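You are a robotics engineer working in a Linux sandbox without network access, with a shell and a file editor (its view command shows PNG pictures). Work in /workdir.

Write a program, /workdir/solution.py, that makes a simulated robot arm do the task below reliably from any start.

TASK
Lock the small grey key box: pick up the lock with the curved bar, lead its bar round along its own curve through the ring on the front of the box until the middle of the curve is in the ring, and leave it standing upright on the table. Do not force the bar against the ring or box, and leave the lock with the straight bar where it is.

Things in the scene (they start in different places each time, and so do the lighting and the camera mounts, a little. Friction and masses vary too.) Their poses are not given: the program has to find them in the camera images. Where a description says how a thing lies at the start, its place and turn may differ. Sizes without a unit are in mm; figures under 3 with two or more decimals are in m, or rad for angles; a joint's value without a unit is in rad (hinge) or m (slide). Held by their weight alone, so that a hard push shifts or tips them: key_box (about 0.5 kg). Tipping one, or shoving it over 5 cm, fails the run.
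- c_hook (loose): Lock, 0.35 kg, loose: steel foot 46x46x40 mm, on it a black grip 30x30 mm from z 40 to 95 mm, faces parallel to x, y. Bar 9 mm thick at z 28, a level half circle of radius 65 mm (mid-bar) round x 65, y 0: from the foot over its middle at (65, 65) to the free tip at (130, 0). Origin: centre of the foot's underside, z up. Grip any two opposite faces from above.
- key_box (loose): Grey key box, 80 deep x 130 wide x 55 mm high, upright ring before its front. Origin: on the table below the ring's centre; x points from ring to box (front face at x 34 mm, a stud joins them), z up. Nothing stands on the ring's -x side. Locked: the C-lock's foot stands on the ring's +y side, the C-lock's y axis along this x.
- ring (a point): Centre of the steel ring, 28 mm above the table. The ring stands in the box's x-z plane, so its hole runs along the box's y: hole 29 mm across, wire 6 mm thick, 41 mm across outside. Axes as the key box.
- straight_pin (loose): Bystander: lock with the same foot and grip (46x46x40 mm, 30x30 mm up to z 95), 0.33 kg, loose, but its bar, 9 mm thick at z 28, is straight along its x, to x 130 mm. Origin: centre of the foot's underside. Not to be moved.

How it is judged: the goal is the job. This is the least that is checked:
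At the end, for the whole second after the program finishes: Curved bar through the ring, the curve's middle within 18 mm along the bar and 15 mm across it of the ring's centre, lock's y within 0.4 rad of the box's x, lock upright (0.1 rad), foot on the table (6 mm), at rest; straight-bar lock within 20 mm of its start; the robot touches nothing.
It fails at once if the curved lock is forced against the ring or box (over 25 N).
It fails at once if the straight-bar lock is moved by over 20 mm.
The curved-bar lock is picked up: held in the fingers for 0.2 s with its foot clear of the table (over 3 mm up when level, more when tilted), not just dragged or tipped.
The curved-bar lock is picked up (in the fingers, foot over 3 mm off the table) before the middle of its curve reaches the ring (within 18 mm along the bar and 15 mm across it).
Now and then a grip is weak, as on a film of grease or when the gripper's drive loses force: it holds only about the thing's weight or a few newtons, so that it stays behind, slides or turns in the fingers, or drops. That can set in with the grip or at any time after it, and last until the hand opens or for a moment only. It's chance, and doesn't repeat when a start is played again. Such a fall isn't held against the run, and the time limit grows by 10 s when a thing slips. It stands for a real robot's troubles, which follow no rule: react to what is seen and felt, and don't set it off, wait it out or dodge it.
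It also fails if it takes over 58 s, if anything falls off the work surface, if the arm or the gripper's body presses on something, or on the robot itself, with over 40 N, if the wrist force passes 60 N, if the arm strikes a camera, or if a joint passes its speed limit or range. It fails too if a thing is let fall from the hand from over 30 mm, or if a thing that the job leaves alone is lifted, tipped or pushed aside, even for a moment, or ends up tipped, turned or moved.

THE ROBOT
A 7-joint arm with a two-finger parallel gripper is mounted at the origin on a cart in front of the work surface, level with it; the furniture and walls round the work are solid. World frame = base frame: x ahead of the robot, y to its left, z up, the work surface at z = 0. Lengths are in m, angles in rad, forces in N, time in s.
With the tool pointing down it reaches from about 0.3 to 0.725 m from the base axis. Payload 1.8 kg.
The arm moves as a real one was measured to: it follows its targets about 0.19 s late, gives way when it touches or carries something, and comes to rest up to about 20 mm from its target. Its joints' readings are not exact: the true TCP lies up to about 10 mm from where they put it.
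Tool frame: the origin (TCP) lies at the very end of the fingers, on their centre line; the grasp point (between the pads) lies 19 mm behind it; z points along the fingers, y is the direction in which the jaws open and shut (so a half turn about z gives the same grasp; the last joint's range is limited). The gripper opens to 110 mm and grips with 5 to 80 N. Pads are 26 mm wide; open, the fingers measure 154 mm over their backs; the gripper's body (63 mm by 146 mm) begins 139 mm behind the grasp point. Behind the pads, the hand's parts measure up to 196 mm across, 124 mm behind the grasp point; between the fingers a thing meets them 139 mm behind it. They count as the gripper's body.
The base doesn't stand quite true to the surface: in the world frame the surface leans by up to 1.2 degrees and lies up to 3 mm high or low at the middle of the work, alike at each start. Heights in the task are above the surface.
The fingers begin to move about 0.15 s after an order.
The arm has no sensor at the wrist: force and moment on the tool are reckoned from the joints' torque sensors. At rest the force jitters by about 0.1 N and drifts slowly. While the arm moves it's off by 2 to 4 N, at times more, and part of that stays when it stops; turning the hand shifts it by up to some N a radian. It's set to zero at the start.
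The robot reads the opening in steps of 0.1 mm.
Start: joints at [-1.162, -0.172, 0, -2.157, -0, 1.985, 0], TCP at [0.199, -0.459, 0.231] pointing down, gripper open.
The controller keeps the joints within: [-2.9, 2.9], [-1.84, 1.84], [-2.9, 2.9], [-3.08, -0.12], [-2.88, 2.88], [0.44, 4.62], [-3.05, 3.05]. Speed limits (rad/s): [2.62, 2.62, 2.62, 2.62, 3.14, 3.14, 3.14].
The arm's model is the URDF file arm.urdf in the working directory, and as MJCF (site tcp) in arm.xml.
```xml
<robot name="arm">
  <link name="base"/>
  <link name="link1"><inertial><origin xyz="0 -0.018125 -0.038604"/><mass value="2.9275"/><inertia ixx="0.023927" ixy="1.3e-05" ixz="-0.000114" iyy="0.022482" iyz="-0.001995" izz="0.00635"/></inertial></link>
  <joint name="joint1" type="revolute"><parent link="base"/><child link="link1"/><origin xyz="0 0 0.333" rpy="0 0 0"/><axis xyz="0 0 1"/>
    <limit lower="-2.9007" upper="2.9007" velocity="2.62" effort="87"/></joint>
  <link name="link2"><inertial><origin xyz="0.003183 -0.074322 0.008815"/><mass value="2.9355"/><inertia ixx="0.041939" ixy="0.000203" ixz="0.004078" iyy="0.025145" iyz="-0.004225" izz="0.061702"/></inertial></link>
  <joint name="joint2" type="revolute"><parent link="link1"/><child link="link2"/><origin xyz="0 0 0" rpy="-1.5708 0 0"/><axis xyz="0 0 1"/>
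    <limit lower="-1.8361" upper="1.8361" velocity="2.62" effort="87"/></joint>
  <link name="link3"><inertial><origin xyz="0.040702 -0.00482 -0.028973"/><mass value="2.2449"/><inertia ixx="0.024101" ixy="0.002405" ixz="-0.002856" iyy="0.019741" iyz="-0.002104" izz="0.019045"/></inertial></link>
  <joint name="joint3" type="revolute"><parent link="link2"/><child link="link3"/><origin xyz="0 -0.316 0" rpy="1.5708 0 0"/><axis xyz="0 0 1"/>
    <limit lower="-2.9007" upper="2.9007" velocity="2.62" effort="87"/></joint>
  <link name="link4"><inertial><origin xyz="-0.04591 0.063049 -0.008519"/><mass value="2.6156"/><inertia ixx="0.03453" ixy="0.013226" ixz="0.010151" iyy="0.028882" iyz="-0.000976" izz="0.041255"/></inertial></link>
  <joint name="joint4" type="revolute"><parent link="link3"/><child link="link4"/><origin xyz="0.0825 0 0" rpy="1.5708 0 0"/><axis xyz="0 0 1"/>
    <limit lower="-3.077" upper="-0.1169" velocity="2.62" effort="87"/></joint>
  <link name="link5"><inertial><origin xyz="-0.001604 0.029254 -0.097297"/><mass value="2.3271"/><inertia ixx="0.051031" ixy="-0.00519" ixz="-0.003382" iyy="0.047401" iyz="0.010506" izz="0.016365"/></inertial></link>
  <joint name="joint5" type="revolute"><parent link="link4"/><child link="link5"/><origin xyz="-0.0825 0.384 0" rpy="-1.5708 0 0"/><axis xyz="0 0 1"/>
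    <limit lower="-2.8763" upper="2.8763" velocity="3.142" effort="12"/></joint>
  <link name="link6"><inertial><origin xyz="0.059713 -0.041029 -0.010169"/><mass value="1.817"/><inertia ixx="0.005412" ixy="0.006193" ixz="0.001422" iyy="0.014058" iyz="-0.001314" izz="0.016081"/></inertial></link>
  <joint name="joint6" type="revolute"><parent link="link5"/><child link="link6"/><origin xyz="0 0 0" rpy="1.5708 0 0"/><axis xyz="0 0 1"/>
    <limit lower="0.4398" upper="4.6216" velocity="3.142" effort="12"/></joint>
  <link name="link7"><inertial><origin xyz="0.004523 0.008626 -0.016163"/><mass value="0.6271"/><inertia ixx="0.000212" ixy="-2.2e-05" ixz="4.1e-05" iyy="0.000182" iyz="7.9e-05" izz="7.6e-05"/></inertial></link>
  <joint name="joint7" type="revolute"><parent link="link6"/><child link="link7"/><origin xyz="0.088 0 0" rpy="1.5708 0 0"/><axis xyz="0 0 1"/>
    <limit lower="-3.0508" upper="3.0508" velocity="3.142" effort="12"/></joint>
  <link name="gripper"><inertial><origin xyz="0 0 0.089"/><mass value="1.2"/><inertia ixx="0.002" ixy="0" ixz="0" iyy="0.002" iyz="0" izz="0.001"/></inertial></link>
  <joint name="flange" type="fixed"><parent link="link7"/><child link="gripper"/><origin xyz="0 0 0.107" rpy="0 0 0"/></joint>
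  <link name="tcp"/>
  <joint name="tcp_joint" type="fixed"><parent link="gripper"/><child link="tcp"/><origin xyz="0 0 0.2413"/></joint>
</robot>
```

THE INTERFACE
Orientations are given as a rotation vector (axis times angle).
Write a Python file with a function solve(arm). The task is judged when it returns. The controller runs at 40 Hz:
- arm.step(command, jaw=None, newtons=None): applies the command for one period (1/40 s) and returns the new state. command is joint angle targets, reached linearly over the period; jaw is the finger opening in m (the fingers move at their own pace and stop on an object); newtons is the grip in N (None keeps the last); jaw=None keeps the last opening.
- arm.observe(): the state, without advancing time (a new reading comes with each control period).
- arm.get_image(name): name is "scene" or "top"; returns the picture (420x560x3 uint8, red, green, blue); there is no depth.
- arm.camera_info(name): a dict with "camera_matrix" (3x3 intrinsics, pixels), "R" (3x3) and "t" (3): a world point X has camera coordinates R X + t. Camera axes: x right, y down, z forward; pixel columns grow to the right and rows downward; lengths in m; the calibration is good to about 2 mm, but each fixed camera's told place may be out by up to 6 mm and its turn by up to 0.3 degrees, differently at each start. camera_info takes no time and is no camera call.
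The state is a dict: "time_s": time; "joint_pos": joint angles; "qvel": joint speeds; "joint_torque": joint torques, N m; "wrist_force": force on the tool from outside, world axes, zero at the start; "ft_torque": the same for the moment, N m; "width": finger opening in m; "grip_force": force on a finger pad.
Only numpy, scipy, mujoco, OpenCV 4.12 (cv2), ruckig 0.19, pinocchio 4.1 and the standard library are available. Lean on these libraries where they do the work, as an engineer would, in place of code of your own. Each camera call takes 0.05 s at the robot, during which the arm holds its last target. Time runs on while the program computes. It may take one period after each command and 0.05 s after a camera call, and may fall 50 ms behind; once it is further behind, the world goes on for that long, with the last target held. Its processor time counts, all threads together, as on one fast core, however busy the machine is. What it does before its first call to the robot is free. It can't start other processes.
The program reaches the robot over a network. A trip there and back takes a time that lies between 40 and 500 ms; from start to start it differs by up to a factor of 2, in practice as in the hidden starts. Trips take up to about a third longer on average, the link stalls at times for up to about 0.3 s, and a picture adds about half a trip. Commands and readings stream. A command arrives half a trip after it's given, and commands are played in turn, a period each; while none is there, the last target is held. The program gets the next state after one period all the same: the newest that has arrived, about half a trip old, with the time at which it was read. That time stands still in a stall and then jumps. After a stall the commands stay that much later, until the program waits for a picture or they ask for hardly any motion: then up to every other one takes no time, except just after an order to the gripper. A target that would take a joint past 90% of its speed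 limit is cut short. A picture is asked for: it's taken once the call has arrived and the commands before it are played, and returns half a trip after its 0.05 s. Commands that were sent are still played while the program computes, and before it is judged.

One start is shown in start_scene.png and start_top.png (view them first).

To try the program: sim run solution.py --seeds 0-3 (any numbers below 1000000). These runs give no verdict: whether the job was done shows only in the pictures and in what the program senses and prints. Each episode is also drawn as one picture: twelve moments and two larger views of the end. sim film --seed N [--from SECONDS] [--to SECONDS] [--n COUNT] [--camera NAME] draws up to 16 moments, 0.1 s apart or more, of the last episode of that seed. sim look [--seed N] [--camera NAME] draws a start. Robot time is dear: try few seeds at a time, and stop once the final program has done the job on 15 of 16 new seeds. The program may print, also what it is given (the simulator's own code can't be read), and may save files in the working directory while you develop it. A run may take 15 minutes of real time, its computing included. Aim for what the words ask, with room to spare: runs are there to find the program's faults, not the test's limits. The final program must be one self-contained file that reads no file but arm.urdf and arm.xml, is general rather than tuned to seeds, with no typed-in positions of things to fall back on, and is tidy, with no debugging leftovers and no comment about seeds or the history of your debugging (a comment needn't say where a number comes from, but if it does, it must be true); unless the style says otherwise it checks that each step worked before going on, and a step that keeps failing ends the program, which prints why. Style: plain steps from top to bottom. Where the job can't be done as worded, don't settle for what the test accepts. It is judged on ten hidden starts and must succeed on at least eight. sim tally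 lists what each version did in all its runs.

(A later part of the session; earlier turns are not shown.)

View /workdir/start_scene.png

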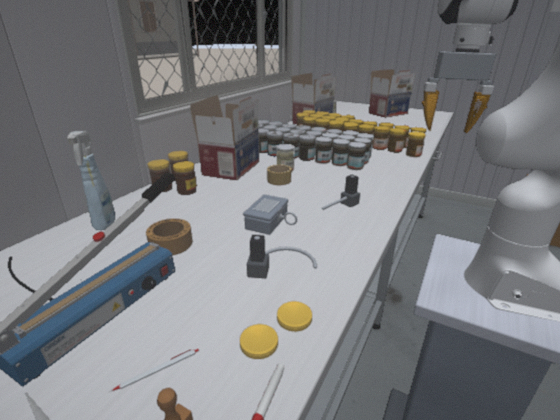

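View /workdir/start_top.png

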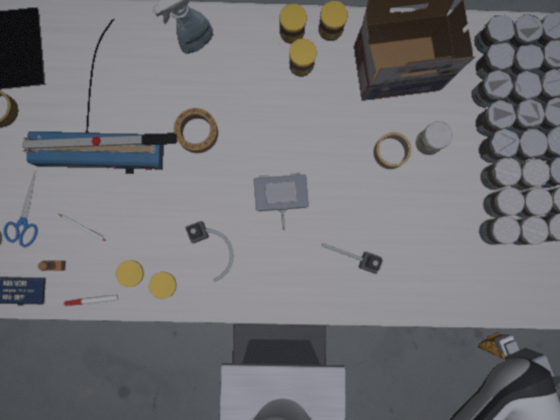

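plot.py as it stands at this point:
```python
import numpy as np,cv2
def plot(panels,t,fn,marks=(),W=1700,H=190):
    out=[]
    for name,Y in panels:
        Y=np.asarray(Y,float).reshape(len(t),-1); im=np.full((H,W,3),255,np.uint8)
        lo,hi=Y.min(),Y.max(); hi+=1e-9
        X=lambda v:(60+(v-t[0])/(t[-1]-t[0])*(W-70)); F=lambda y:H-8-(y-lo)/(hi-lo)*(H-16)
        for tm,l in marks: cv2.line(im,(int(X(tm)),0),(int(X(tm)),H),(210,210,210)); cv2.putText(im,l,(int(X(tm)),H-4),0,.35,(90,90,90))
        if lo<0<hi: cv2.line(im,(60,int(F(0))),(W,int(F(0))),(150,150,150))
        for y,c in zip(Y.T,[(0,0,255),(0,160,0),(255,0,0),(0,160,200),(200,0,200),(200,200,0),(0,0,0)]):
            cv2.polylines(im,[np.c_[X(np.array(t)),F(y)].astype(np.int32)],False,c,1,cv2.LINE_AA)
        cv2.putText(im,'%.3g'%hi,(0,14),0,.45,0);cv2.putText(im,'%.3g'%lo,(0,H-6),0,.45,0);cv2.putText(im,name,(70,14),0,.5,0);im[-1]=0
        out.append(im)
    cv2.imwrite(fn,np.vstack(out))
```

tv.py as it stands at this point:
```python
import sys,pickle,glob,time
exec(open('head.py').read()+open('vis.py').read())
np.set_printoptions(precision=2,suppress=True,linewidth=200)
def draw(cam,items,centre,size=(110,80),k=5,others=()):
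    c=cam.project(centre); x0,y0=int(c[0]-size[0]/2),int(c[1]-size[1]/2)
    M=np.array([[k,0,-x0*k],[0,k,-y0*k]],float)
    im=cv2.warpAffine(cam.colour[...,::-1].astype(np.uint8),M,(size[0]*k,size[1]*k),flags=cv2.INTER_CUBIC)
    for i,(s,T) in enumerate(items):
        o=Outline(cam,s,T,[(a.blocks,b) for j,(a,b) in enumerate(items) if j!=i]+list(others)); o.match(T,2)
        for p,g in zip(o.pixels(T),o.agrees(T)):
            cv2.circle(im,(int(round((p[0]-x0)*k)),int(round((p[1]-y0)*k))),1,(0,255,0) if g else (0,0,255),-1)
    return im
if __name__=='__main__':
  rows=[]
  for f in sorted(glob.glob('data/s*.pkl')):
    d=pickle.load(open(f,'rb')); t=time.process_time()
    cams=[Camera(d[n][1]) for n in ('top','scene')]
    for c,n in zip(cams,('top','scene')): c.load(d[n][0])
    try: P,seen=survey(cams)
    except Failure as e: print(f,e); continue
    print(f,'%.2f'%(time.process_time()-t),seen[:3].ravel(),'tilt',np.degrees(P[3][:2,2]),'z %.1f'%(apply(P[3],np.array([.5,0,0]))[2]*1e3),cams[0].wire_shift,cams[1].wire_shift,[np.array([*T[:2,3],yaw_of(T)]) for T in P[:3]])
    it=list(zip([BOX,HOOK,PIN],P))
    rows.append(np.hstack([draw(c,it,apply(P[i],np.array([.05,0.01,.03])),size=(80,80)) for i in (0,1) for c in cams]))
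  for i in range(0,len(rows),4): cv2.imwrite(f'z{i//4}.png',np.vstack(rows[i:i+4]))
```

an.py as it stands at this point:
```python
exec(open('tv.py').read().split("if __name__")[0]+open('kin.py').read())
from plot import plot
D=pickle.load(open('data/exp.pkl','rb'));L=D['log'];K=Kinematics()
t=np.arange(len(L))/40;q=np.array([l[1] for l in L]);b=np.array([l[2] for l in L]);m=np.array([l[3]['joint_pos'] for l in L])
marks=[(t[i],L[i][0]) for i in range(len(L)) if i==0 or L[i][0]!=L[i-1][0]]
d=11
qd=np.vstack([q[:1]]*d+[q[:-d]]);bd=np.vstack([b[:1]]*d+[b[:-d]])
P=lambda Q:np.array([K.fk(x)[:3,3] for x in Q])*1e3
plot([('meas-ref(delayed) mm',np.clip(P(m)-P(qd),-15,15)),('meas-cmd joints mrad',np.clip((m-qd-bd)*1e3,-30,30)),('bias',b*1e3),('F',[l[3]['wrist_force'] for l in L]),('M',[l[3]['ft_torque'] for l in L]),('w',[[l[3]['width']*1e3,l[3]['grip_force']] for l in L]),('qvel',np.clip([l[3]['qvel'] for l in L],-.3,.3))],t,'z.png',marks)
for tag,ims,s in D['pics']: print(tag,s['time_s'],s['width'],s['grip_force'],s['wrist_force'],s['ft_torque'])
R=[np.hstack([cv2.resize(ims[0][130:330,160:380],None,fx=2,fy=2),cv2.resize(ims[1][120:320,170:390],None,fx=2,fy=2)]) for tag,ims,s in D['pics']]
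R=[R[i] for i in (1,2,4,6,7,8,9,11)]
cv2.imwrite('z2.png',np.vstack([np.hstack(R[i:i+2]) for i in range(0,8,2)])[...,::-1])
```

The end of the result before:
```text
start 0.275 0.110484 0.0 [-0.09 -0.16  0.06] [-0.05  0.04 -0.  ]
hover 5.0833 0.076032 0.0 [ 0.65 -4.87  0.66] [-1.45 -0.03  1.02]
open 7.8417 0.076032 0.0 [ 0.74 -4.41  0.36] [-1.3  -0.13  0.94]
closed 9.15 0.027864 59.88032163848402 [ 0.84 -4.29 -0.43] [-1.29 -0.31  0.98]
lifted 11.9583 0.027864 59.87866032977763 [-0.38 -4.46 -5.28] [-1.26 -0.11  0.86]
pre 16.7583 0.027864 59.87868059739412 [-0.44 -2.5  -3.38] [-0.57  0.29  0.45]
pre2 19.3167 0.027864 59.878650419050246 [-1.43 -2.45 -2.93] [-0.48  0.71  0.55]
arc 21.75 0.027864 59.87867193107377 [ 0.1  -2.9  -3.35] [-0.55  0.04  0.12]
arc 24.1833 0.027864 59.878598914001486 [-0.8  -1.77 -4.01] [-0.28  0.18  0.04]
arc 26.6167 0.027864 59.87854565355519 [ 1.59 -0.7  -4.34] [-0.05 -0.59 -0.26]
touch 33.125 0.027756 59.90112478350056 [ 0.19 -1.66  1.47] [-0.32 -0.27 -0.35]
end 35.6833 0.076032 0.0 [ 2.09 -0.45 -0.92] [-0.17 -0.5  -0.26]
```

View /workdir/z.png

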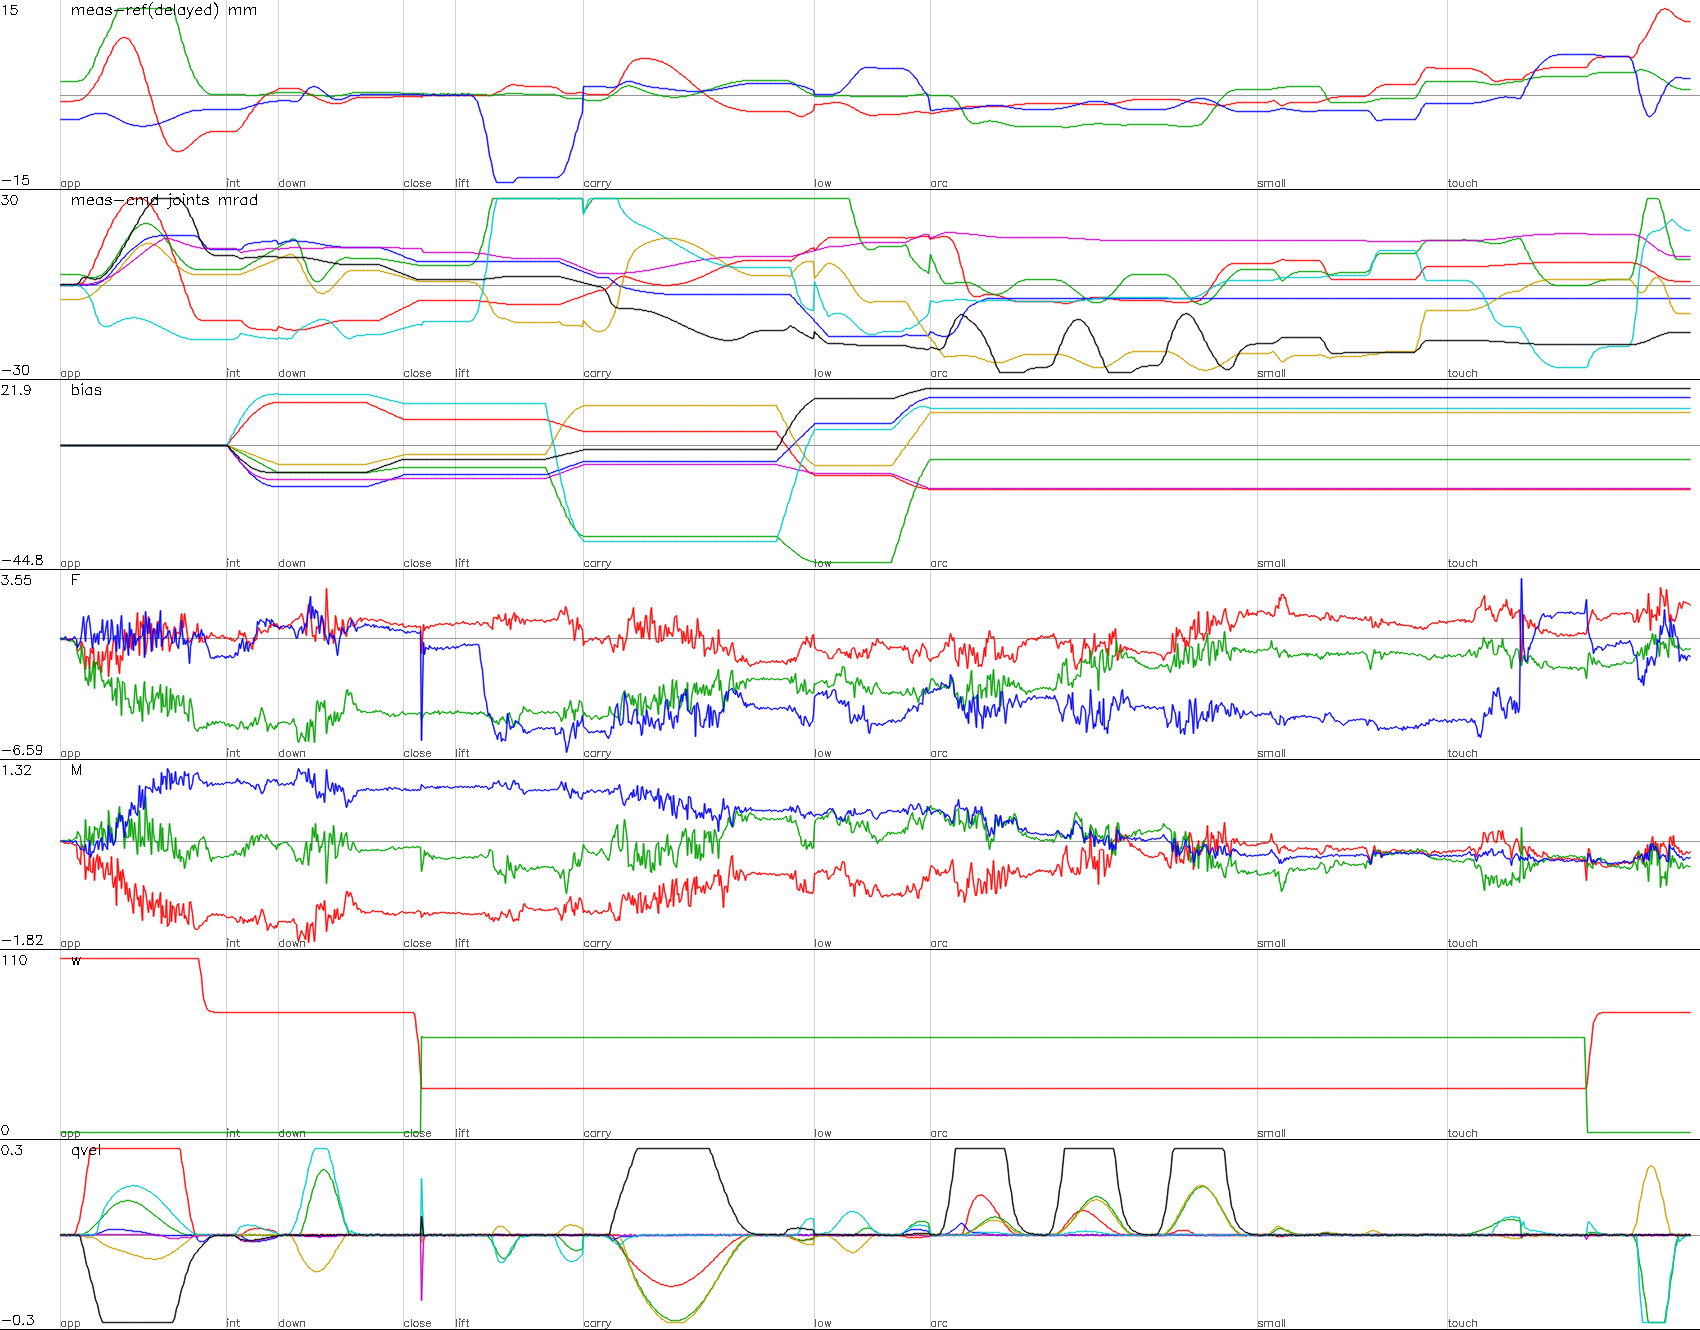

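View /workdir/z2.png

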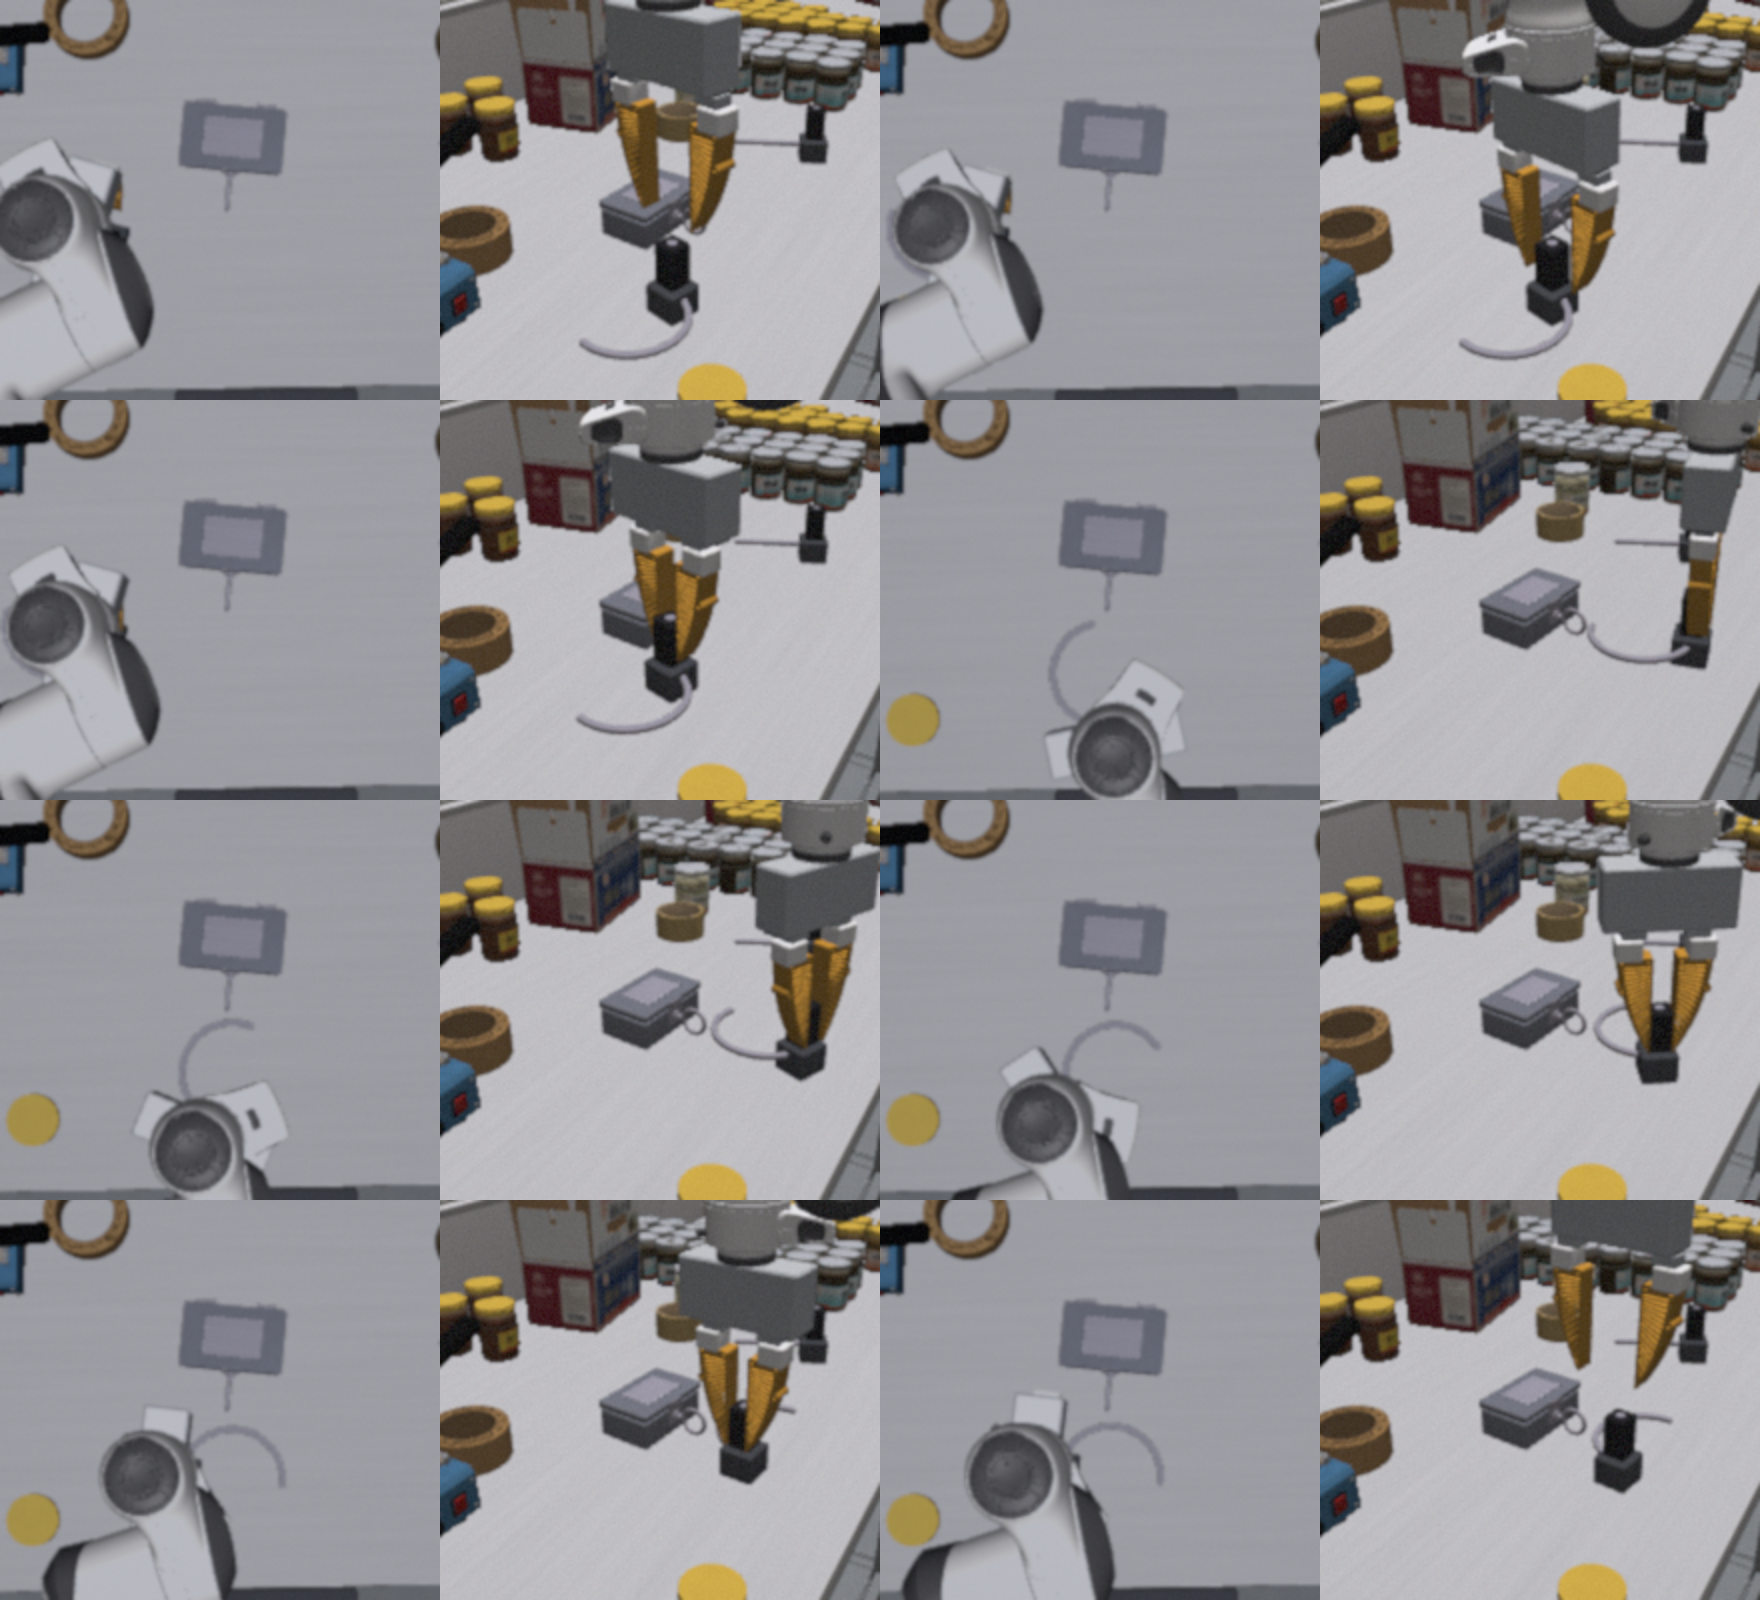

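```bash
cd /workdir; cat > idn.py <<'E'
exec(open('tv.py').read().split("if __name__")[0]+open('kin.py').read())
from plot import plot
from scipy.optimize import least_squares
D=pickle.load(open('data/exp.pkl','rb'));L=D['log'];K=Kinematics()
t=np.arange(len(L))/40;c=np.array([l[1]+l[2] for l in L]);m=np.array([l[3]['joint_pos'] for l in L]);v=np.array([l[3]['qvel'] for l in L]);ts=np.array([l[3]['time_s'] for l in L])
print(np.round((ts-t)[::12],3))
tags=np.array([l[0] for l in L]);marks=[(t[i],L[i][0]) for i in range(len(L)) if i==0 or L[i][0]!=L[i-1][0]]
J=np.array([K.jacobian(q) for q in m])
load=np.isin(tags,['carry','low','arc','small'])|((tags=='lift')&(t>10.3))
ok=~np.isin(tags,['close','touch','lift'])
from scipy.ndimage import gaussian_filter1d as gf
a=np.gradient(gf(v,1.5,axis=0),axis=0)*40
Mq=np.array([ (pin.crba(K.model,K.data,q)+np.diag([.159,.119,.101,.0946,.0529,.0323,.027]))@x for q,x in zip(m,a)])
def res(p,d,full=False):
    cd=np.array([np.interp(t-d/40,t,c[:,j]) for j in range(7)]).T
    Kq,Kx,Dq,Dx,Fc,F0=p[:7],np.repeat(p[7:9],3),p[9:16],np.repeat(p[16:18],3),p[18:25],p[25:32]
    Km=np.einsum('nij,i,nik->njk',J,Kx,J)+np.diag(Kq);Dm=np.einsum('nij,i,nik->njk',J,Dx,J)+np.diag(Dq)
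    tau=np.einsum('njk,nk->nj',Km,cd-m)-np.einsum('njk,nk->nj',Dm,v)-load[:,None]*3.43*J[:,2,:]-Mq
    if full: return tau
    mv=(np.abs(v)>0.006)&ok[:,None]
    return np.r_[((tau-Fc*np.sign(v)-F0)*mv).ravel(),(p-p0)/np.maximum(abs(p0),1)*0.3]
p0=np.r_[40,30,50,25,35,25,10,750,15,4,6,5,5,3,2,1,37,2,[.5]*7,[0]*7]
best=None
for d in (2,3,4,5,6):
    r=least_squares(res,p0,args=(d,),loss='soft_l1',f_scale=.05);print(d,r.cost,r.x)
    if best is None or r.cost<best[0]: best=(r.cost,d,r.x)
tau=res(best[2],best[1],True)
plot([('j%d'%(j+1),np.c_[np.clip(tau[:,j],-2,2),np.clip(v[:,j]*20,-.5,.5)]) for j in range(7)],t,'z.png',marks)
E
OMP_NUM_THREADS=1 python idn.py
```

View /workdir/z.png

```text
[0.55 0.55 0.55 0.55 0.55 0.55 0.55 0.55 0.55 0.55 0.55 0.55 0.55 0.55 0.55 0.86 0.86 0.86 0.86 0.86 0.86 0.86 0.86 1.17 1.17 1.17 1.48 1.48 1.48 1.48 1.48 1.48 1.48 1.48 1.78 1.78 1.78 1.78 1.78
 1.78 1.78 1.78 1.78 1.78 1.78 1.78 1.78 1.78 1.78 2.08 2.08 2.08 2.08 2.08 2.08 2.08 2.08 2.39 2.39 2.39 2.39 2.39 2.39 2.39 2.7  2.7  2.7  2.7  2.7  2.7  2.7  3.01 3.01 3.01 3.01 3.01 3.01 3.01
 3.32 3.32 3.32 3.32 3.32 3.32 3.32 3.32 3.32 3.32 3.32 3.32 3.32 3.32 3.32 3.32 3.32 3.32 3.32 3.32 3.32 3.62 3.62 3.62 3.62 3.62 3.62 3.62]
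2 6.541651731795124 [ 10.48  26.07  31.59 -26.29   2.35  40.57   1.28 214.27   0.68   2.67   5.9    4.56  -3.12  -1.11   5.57   0.16  34.56   0.23   0.31   0.45   0.54   0.02   0.37   1.3    0.02  -0.09  -0.99  -0.18
   0.86   0.13   0.1    0.02]
3 6.452980376320229 [ 24.35  31.05  25.59 -27.04  -4.77  50.15   1.37 225.59   1.62   4.65   6.59   3.29  -2.88  -1.53   6.46   0.19  31.86   0.35   0.41   0.54   0.43   0.08   0.33   1.48   0.04  -0.12  -1.21  -0.2
   0.97   0.17   0.11   0.01]
4 7.0808891876240585 [ 43.7   37.02  20.36 -29.39 -33.38  60.35   2.26 240.19   2.43   6.69   7.3    2.77  -2.89  -4.57   7.07   0.33  29.     0.42   0.56   0.65   0.34   0.13   0.15   1.67   0.07  -0.14  -1.47  -0.21
   1.1    0.35   0.11   0.01]
5 9.00886473422607 [ 54.65  42.54  17.83 -32.18 -45.46  69.24   2.37 254.42   1.21   6.85   7.55   2.65  -2.65  -4.05   7.15   0.32  24.93   0.19   0.67   0.74   0.31   0.15   0.05   1.83   0.05  -0.14  -1.66  -0.24
   1.17   0.45   0.08   0.01]
6 11.106210220269718 [ 60.2   44.77  15.06 -29.92 -50.92  71.98  -2.55 261.7   -3.39   6.     6.94   1.64  -1.36  -2.4    6.19  -0.25  19.58  -0.41   0.7    0.77   0.31   0.2   -0.03   1.85  -0.08  -0.14  -1.62  -0.29
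   1.14   0.53  -0.01  -0.01]
```

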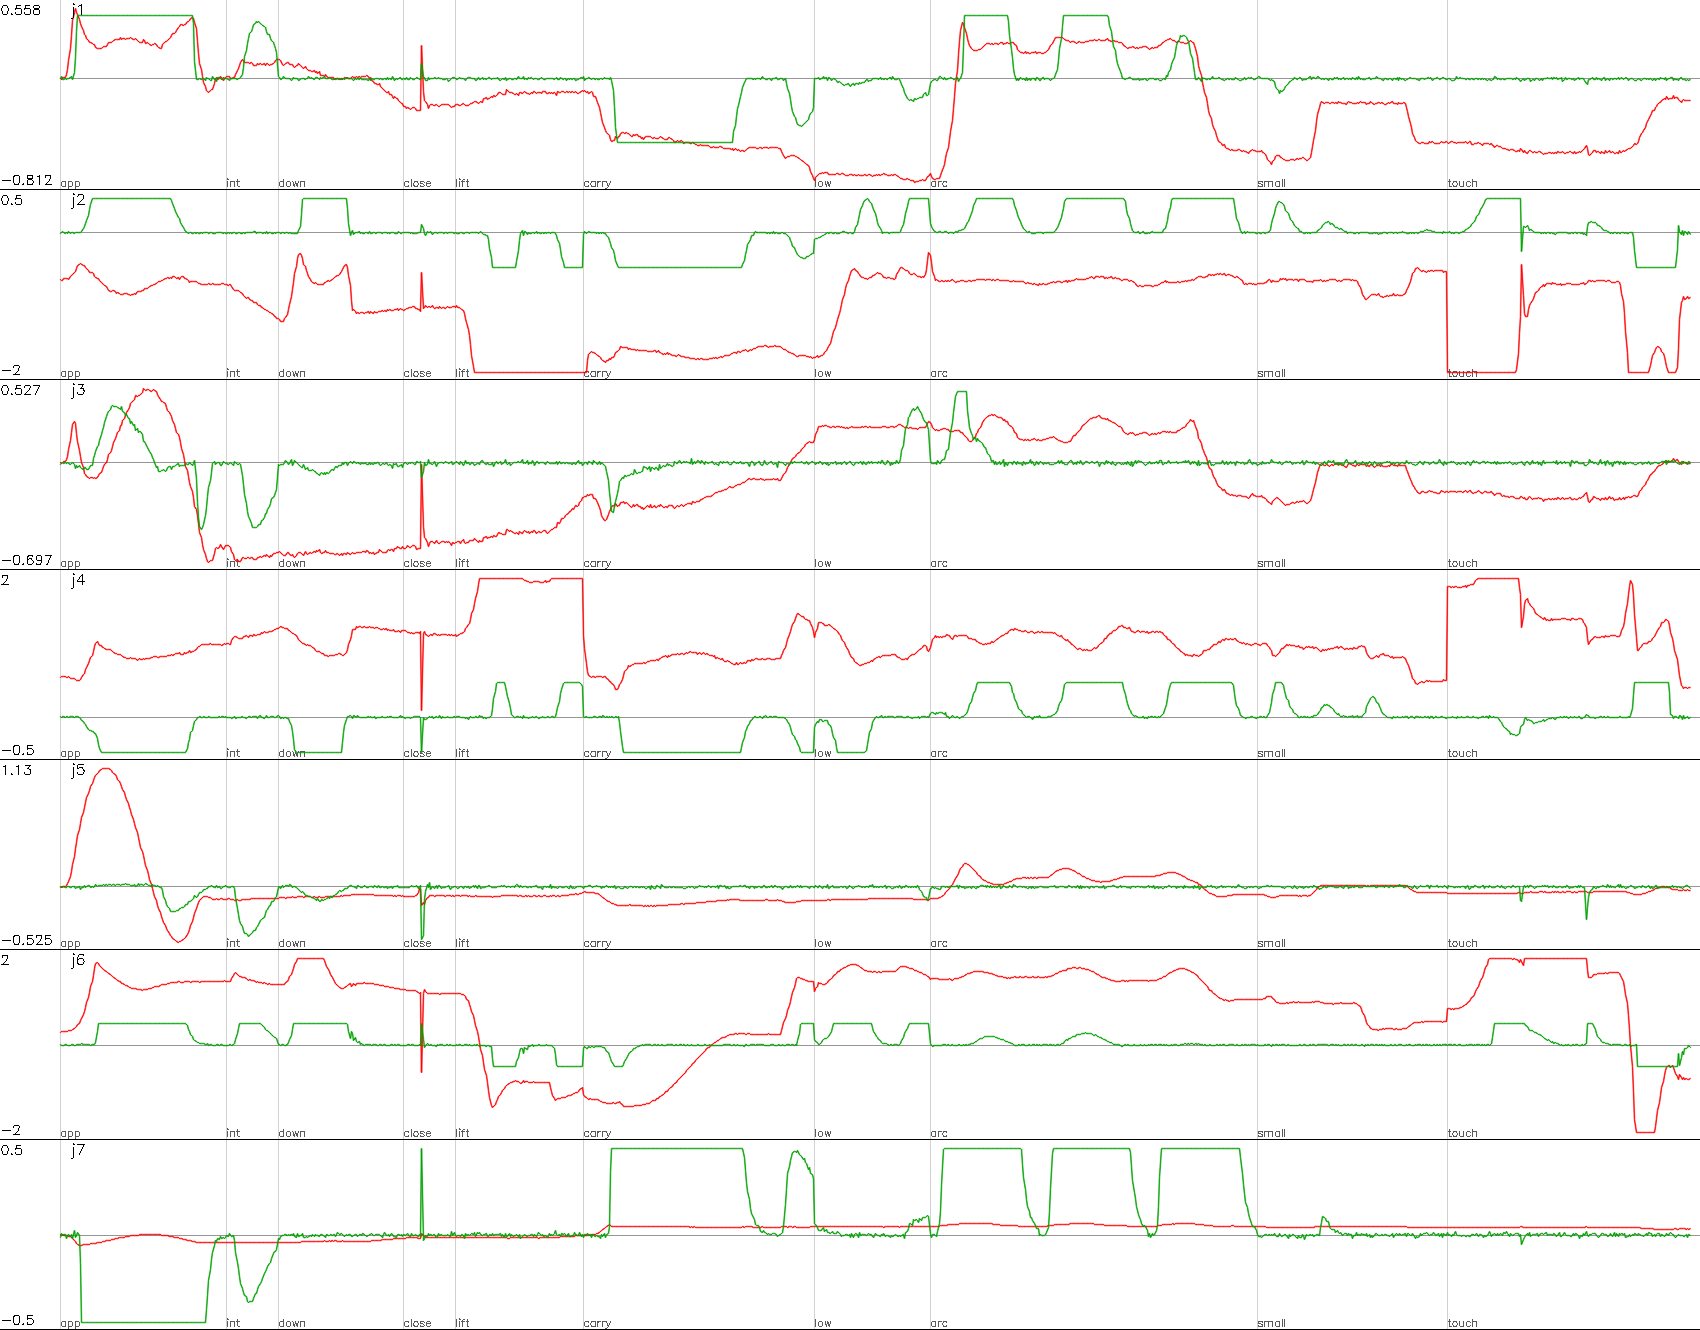

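```bash
cd /workdir; python - <<'E'
s=open('idn.py').read()
s=s[:s.index('p0=np.r_')]
s=s.replace("    return np.r_[((tau-Fc*np.sign(v)-F0)*mv).ravel(),(p-p0)/np.maximum(abs(p0),1)*0.3]","    return np.r_[((tau-Fc*np.sign(v)-F0)*mv/np.einsum('njj->nj',Km)*100).ravel(),(p-p0)/np.maximum(abs(p0),1)*1]")
s=s.replace("print(np.round((ts-t)[::12],3))","")
s+='''
p0=np.r_[40,30,50,25,35,25,10,400,15,4,6,5,5,3,2,1,37,2,[.5]*7,[0]*7]
for kx in (400,750):
 for d in (3,4,5,6):
  p0[7]=kx
  r=least_squares(lambda z:res(np.r_[p0[:18],z],d),p0[18:],loss='soft_l1',f_scale=.05);print(kx,d,r.cost,r.x)
p0[7]=400
best=None
for d in (4,5,6):
    r=least_squares(res,p0,args=(d,),loss='soft_l1',f_scale=.05);print(d,r.cost,r.x)
    if best is None or r.cost<best[0]: best=(r.cost,d,r.x)
tau=res(best[2],best[1],True)
plot([('j%d'%(j+1),np.c_[np.clip(tau[:,j],-3,3),np.clip(v[:,j]*20,-.5,.5)]) for j in range(7)],t,'z.png',marks)
'''
open('idn.py','w').write(s)
E
OMP_NUM_THREADS=1 python idn.py
```

View /workdir/z.png

```text
400 3 105.92602426088541 [ 1.1   0.33  0.8   2.32  0.76  1.29  0.98 -0.62 -2.84 -0.26  3.27 -0.26  0.71 -0.06]
400 4 70.11717202943048 [ 1.    0.33  0.77  2.12  0.76  1.19  0.74 -0.52 -2.83 -0.25  3.37 -0.26  0.75 -0.02]
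400 5 35.61392377820257 [ 0.91  0.33  0.74  1.92  0.75  1.09  0.5  -0.4  -2.83 -0.23  3.47 -0.25  0.78  0.01]
400 6 33.933662761833936 [ 0.71  0.33  0.72  1.69  0.74  1.    0.26 -0.28 -2.83 -0.23  3.55 -0.24  0.82  0.05]
750 3 145.51046623023194 [ 1.89 -0.17  1.06  4.92  0.85  1.64  0.98 -0.75 -5.32 -0.56  6.06 -0.35  1.05 -0.06]
750 4 108.80577538374388 [ 1.75 -0.15  1.07  4.6   0.85  1.49  0.74 -0.63 -5.33 -0.51  6.22 -0.35  1.16 -0.02]
750 5 72.40392391842447 [ 1.61 -0.12  1.08  4.28  0.84  1.34  0.5  -0.52 -5.34 -0.46  6.36 -0.34  1.26  0.01]
750 6 52.430051844781765 [ 1.48 -0.09  1.07  3.97  0.83  1.19  0.26 -0.43 -5.35 -0.4   6.5  -0.33  1.35  0.05]
4 9.248372545066923 [ 40.49  38.81  22.14 -25.04 114.87  75.97   1.88 255.15   2.53   6.16   7.76   3.15  -1.99   3.     9.52   0.3   31.39   0.41   0.56   0.68   0.36   0.23   1.22   1.97   0.07  -0.17  -1.63  -0.23
   1.3   -0.72   0.06   0.  ]
5 9.350136051286794 [ 61.91  47.1   24.45 -14.66  94.59  87.29   4.49 277.67   6.46   7.75   8.49   2.72   0.52   2.99   9.3    0.61  27.51   0.9    0.76   0.83   0.37   0.49   1.08   2.22   0.16  -0.22  -2.1   -0.22
   1.73  -0.58   0.15   0.01]
6 12.822578062840932 [ 43.57  77.55  39.59  21.06  63.36 128.51  13.65 361.68  20.01   4.78  12.67   4.53   6.42   2.97  11.3    1.53  26.77   2.27   0.78   1.41   0.5    1.44   0.98   3.19   0.5   -0.38  -3.83  -0.18
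   3.26  -0.48   0.43   0.01]
```

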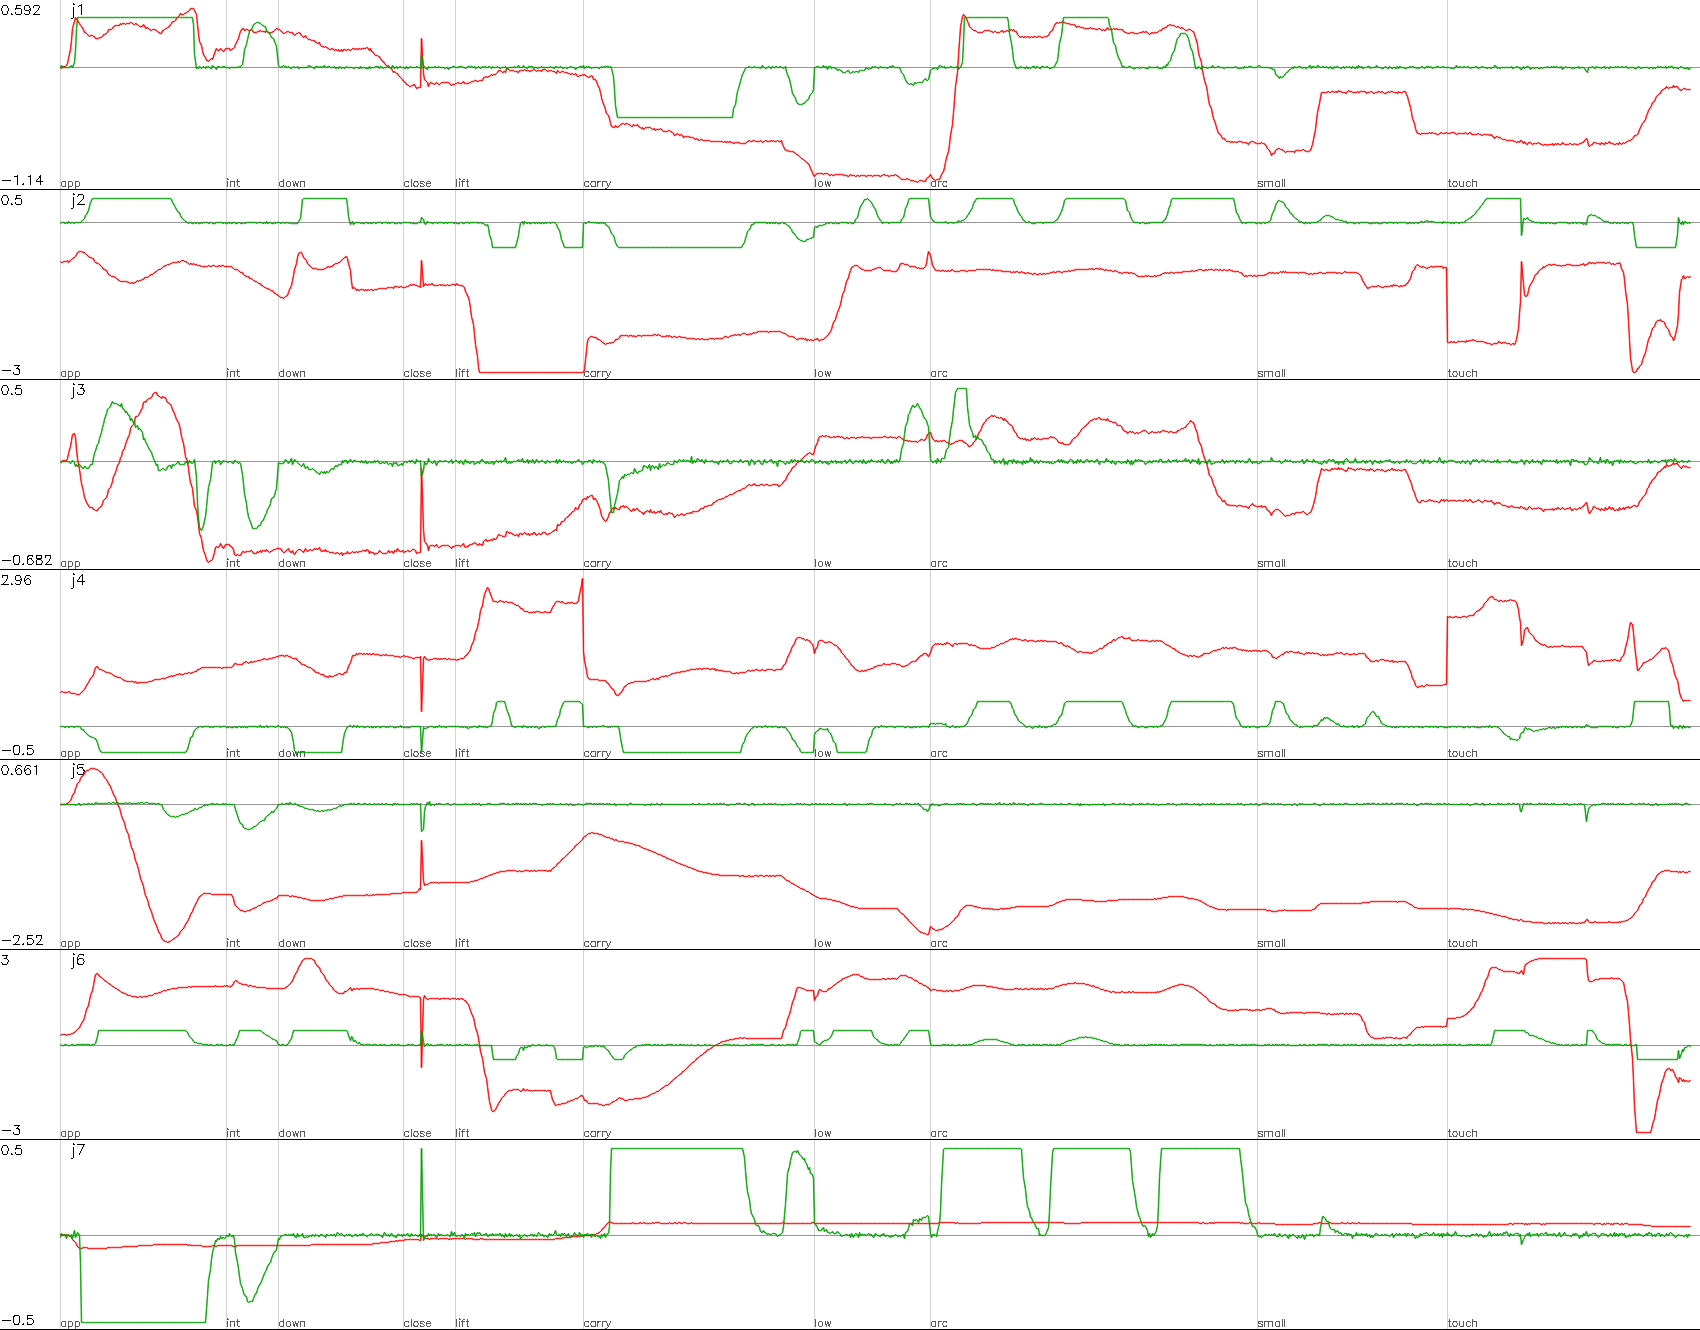

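```bash
cd /workdir; python - <<'E'
s=open('idn.py').read()
s=s[:s.index('p0=np.r_')]
s=s.replace("load=np.isin","Jt=J.copy();fid=K.model.getFrameId('gripper');J=np.array([pin.computeFrameJacobian(K.model,K.data,q,fid,pin.LOCAL_WORLD_ALIGNED).copy() for q in m])\nload=np.isin").replace("3.43*J[","3.43*Jt[")
s+='''
p0=np.r_[40,30,50,25,35,25,10,400,15,4,6,5,5,3,2,1,37,2,[.5]*7,[0]*7]
for kx in (400,750):
 for d in (3,4,5,6):
  p0[7]=kx
  r=least_squares(lambda z:res(np.r_[p0[:18],z],d),p0[18:],loss='soft_l1',f_scale=.05);print(kx,d,r.cost,r.x)
p0[7]=400
best=None
for d in (4,5,6):
    r=least_squares(res,p0,args=(d,),loss='soft_l1',f_scale=.05,bounds=(np.r_[p0[:18]*.3,[-9]*14],np.inf));print(d,r.cost,r.x)
    if best is None or r.cost<best[0]: best=(r.cost,d,r.x)
tau=res(best[2],best[1],True)
plot([('j%d'%(j+1),np.c_[np.clip(tau[:,j],-3,3),np.clip(v[:,j]*20,-.5,.5)]) for j in range(7)],t,'z.png',marks)
'''
open('idn.py','w').write(s)
E
OMP_NUM_THREADS=1 python idn.py
```

View /workdir/z.png

```text
400 3 94.03441161621575 [ 1.2   1.28  0.74  1.36  0.64  0.7   0.98 -0.29 -1.99  0.15  1.52 -0.14  0.39 -0.06]
400 4 57.88358892798807 [ 1.07  1.19  0.73  1.21  0.63  0.67  0.74 -0.17 -1.98  0.15  1.6  -0.13  0.4  -0.02]
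400 5 23.137700769390598 [ 0.94  1.11  0.72  1.05  0.62  0.64  0.5  -0.04 -1.96  0.16  1.69 -0.12  0.4   0.01]
400 6 22.04602611436449 [ 0.79  1.02  0.67  0.84  0.61  0.6   0.26  0.05 -1.94  0.15  1.81 -0.11  0.39  0.05]
750 3 135.01287338371023 [ 2.02  1.55  1.21  2.81  0.62  0.56  0.98 -0.17 -3.59  0.5   2.99 -0.12  0.55 -0.06]
750 4 98.51657030367058 [ 1.88  1.49  1.19  2.56  0.62  0.51  0.74 -0.05 -3.58  0.5   3.13 -0.12  0.57 -0.02]
750 5 62.45641565307189 [ 1.72  1.43  1.18  2.31  0.61  0.47  0.5   0.07 -3.57  0.5   3.27 -0.11  0.59  0.01]
750 6 42.806302701919364 [ 1.54  1.37  1.16  2.    0.6   0.43  0.26  0.21 -3.55  0.49  3.47 -0.1   0.61  0.05]
4 10.983705503314242 [ 26.73  16.69  40.25  12.09  31.08  25.03   3.   326.21   4.5    4.49   5.34   5.3    3.8    2.97   3.04   0.48  39.72   0.74   0.57   0.5    0.61   0.58   0.5    0.57   0.11   0.04  -0.84   0.07
   0.92  -0.     0.08   0.  ]
5 6.801000190572535 [ 41.77  21.85  43.91  21.34  27.1   31.04   5.16 364.47   7.76   5.67   6.35   5.04   5.31   2.84   3.13   0.7   35.74   1.07   0.75   0.61   0.64   0.78   0.5    0.69   0.19   0.02  -1.24   0.1
   1.33   0.     0.16   0.01]
6 9.288703639565282 [ 45.23  27.73  52.86  34.06  34.43  45.07  15.01 389.62  22.42   5.15   7.     4.99   6.75   2.96   3.81   1.69  28.52   2.54   0.88   0.81   0.67   1.03   0.68   1.02   0.56  -0.1   -1.97   0.2
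   2.    -0.18   0.42   0.01]
```

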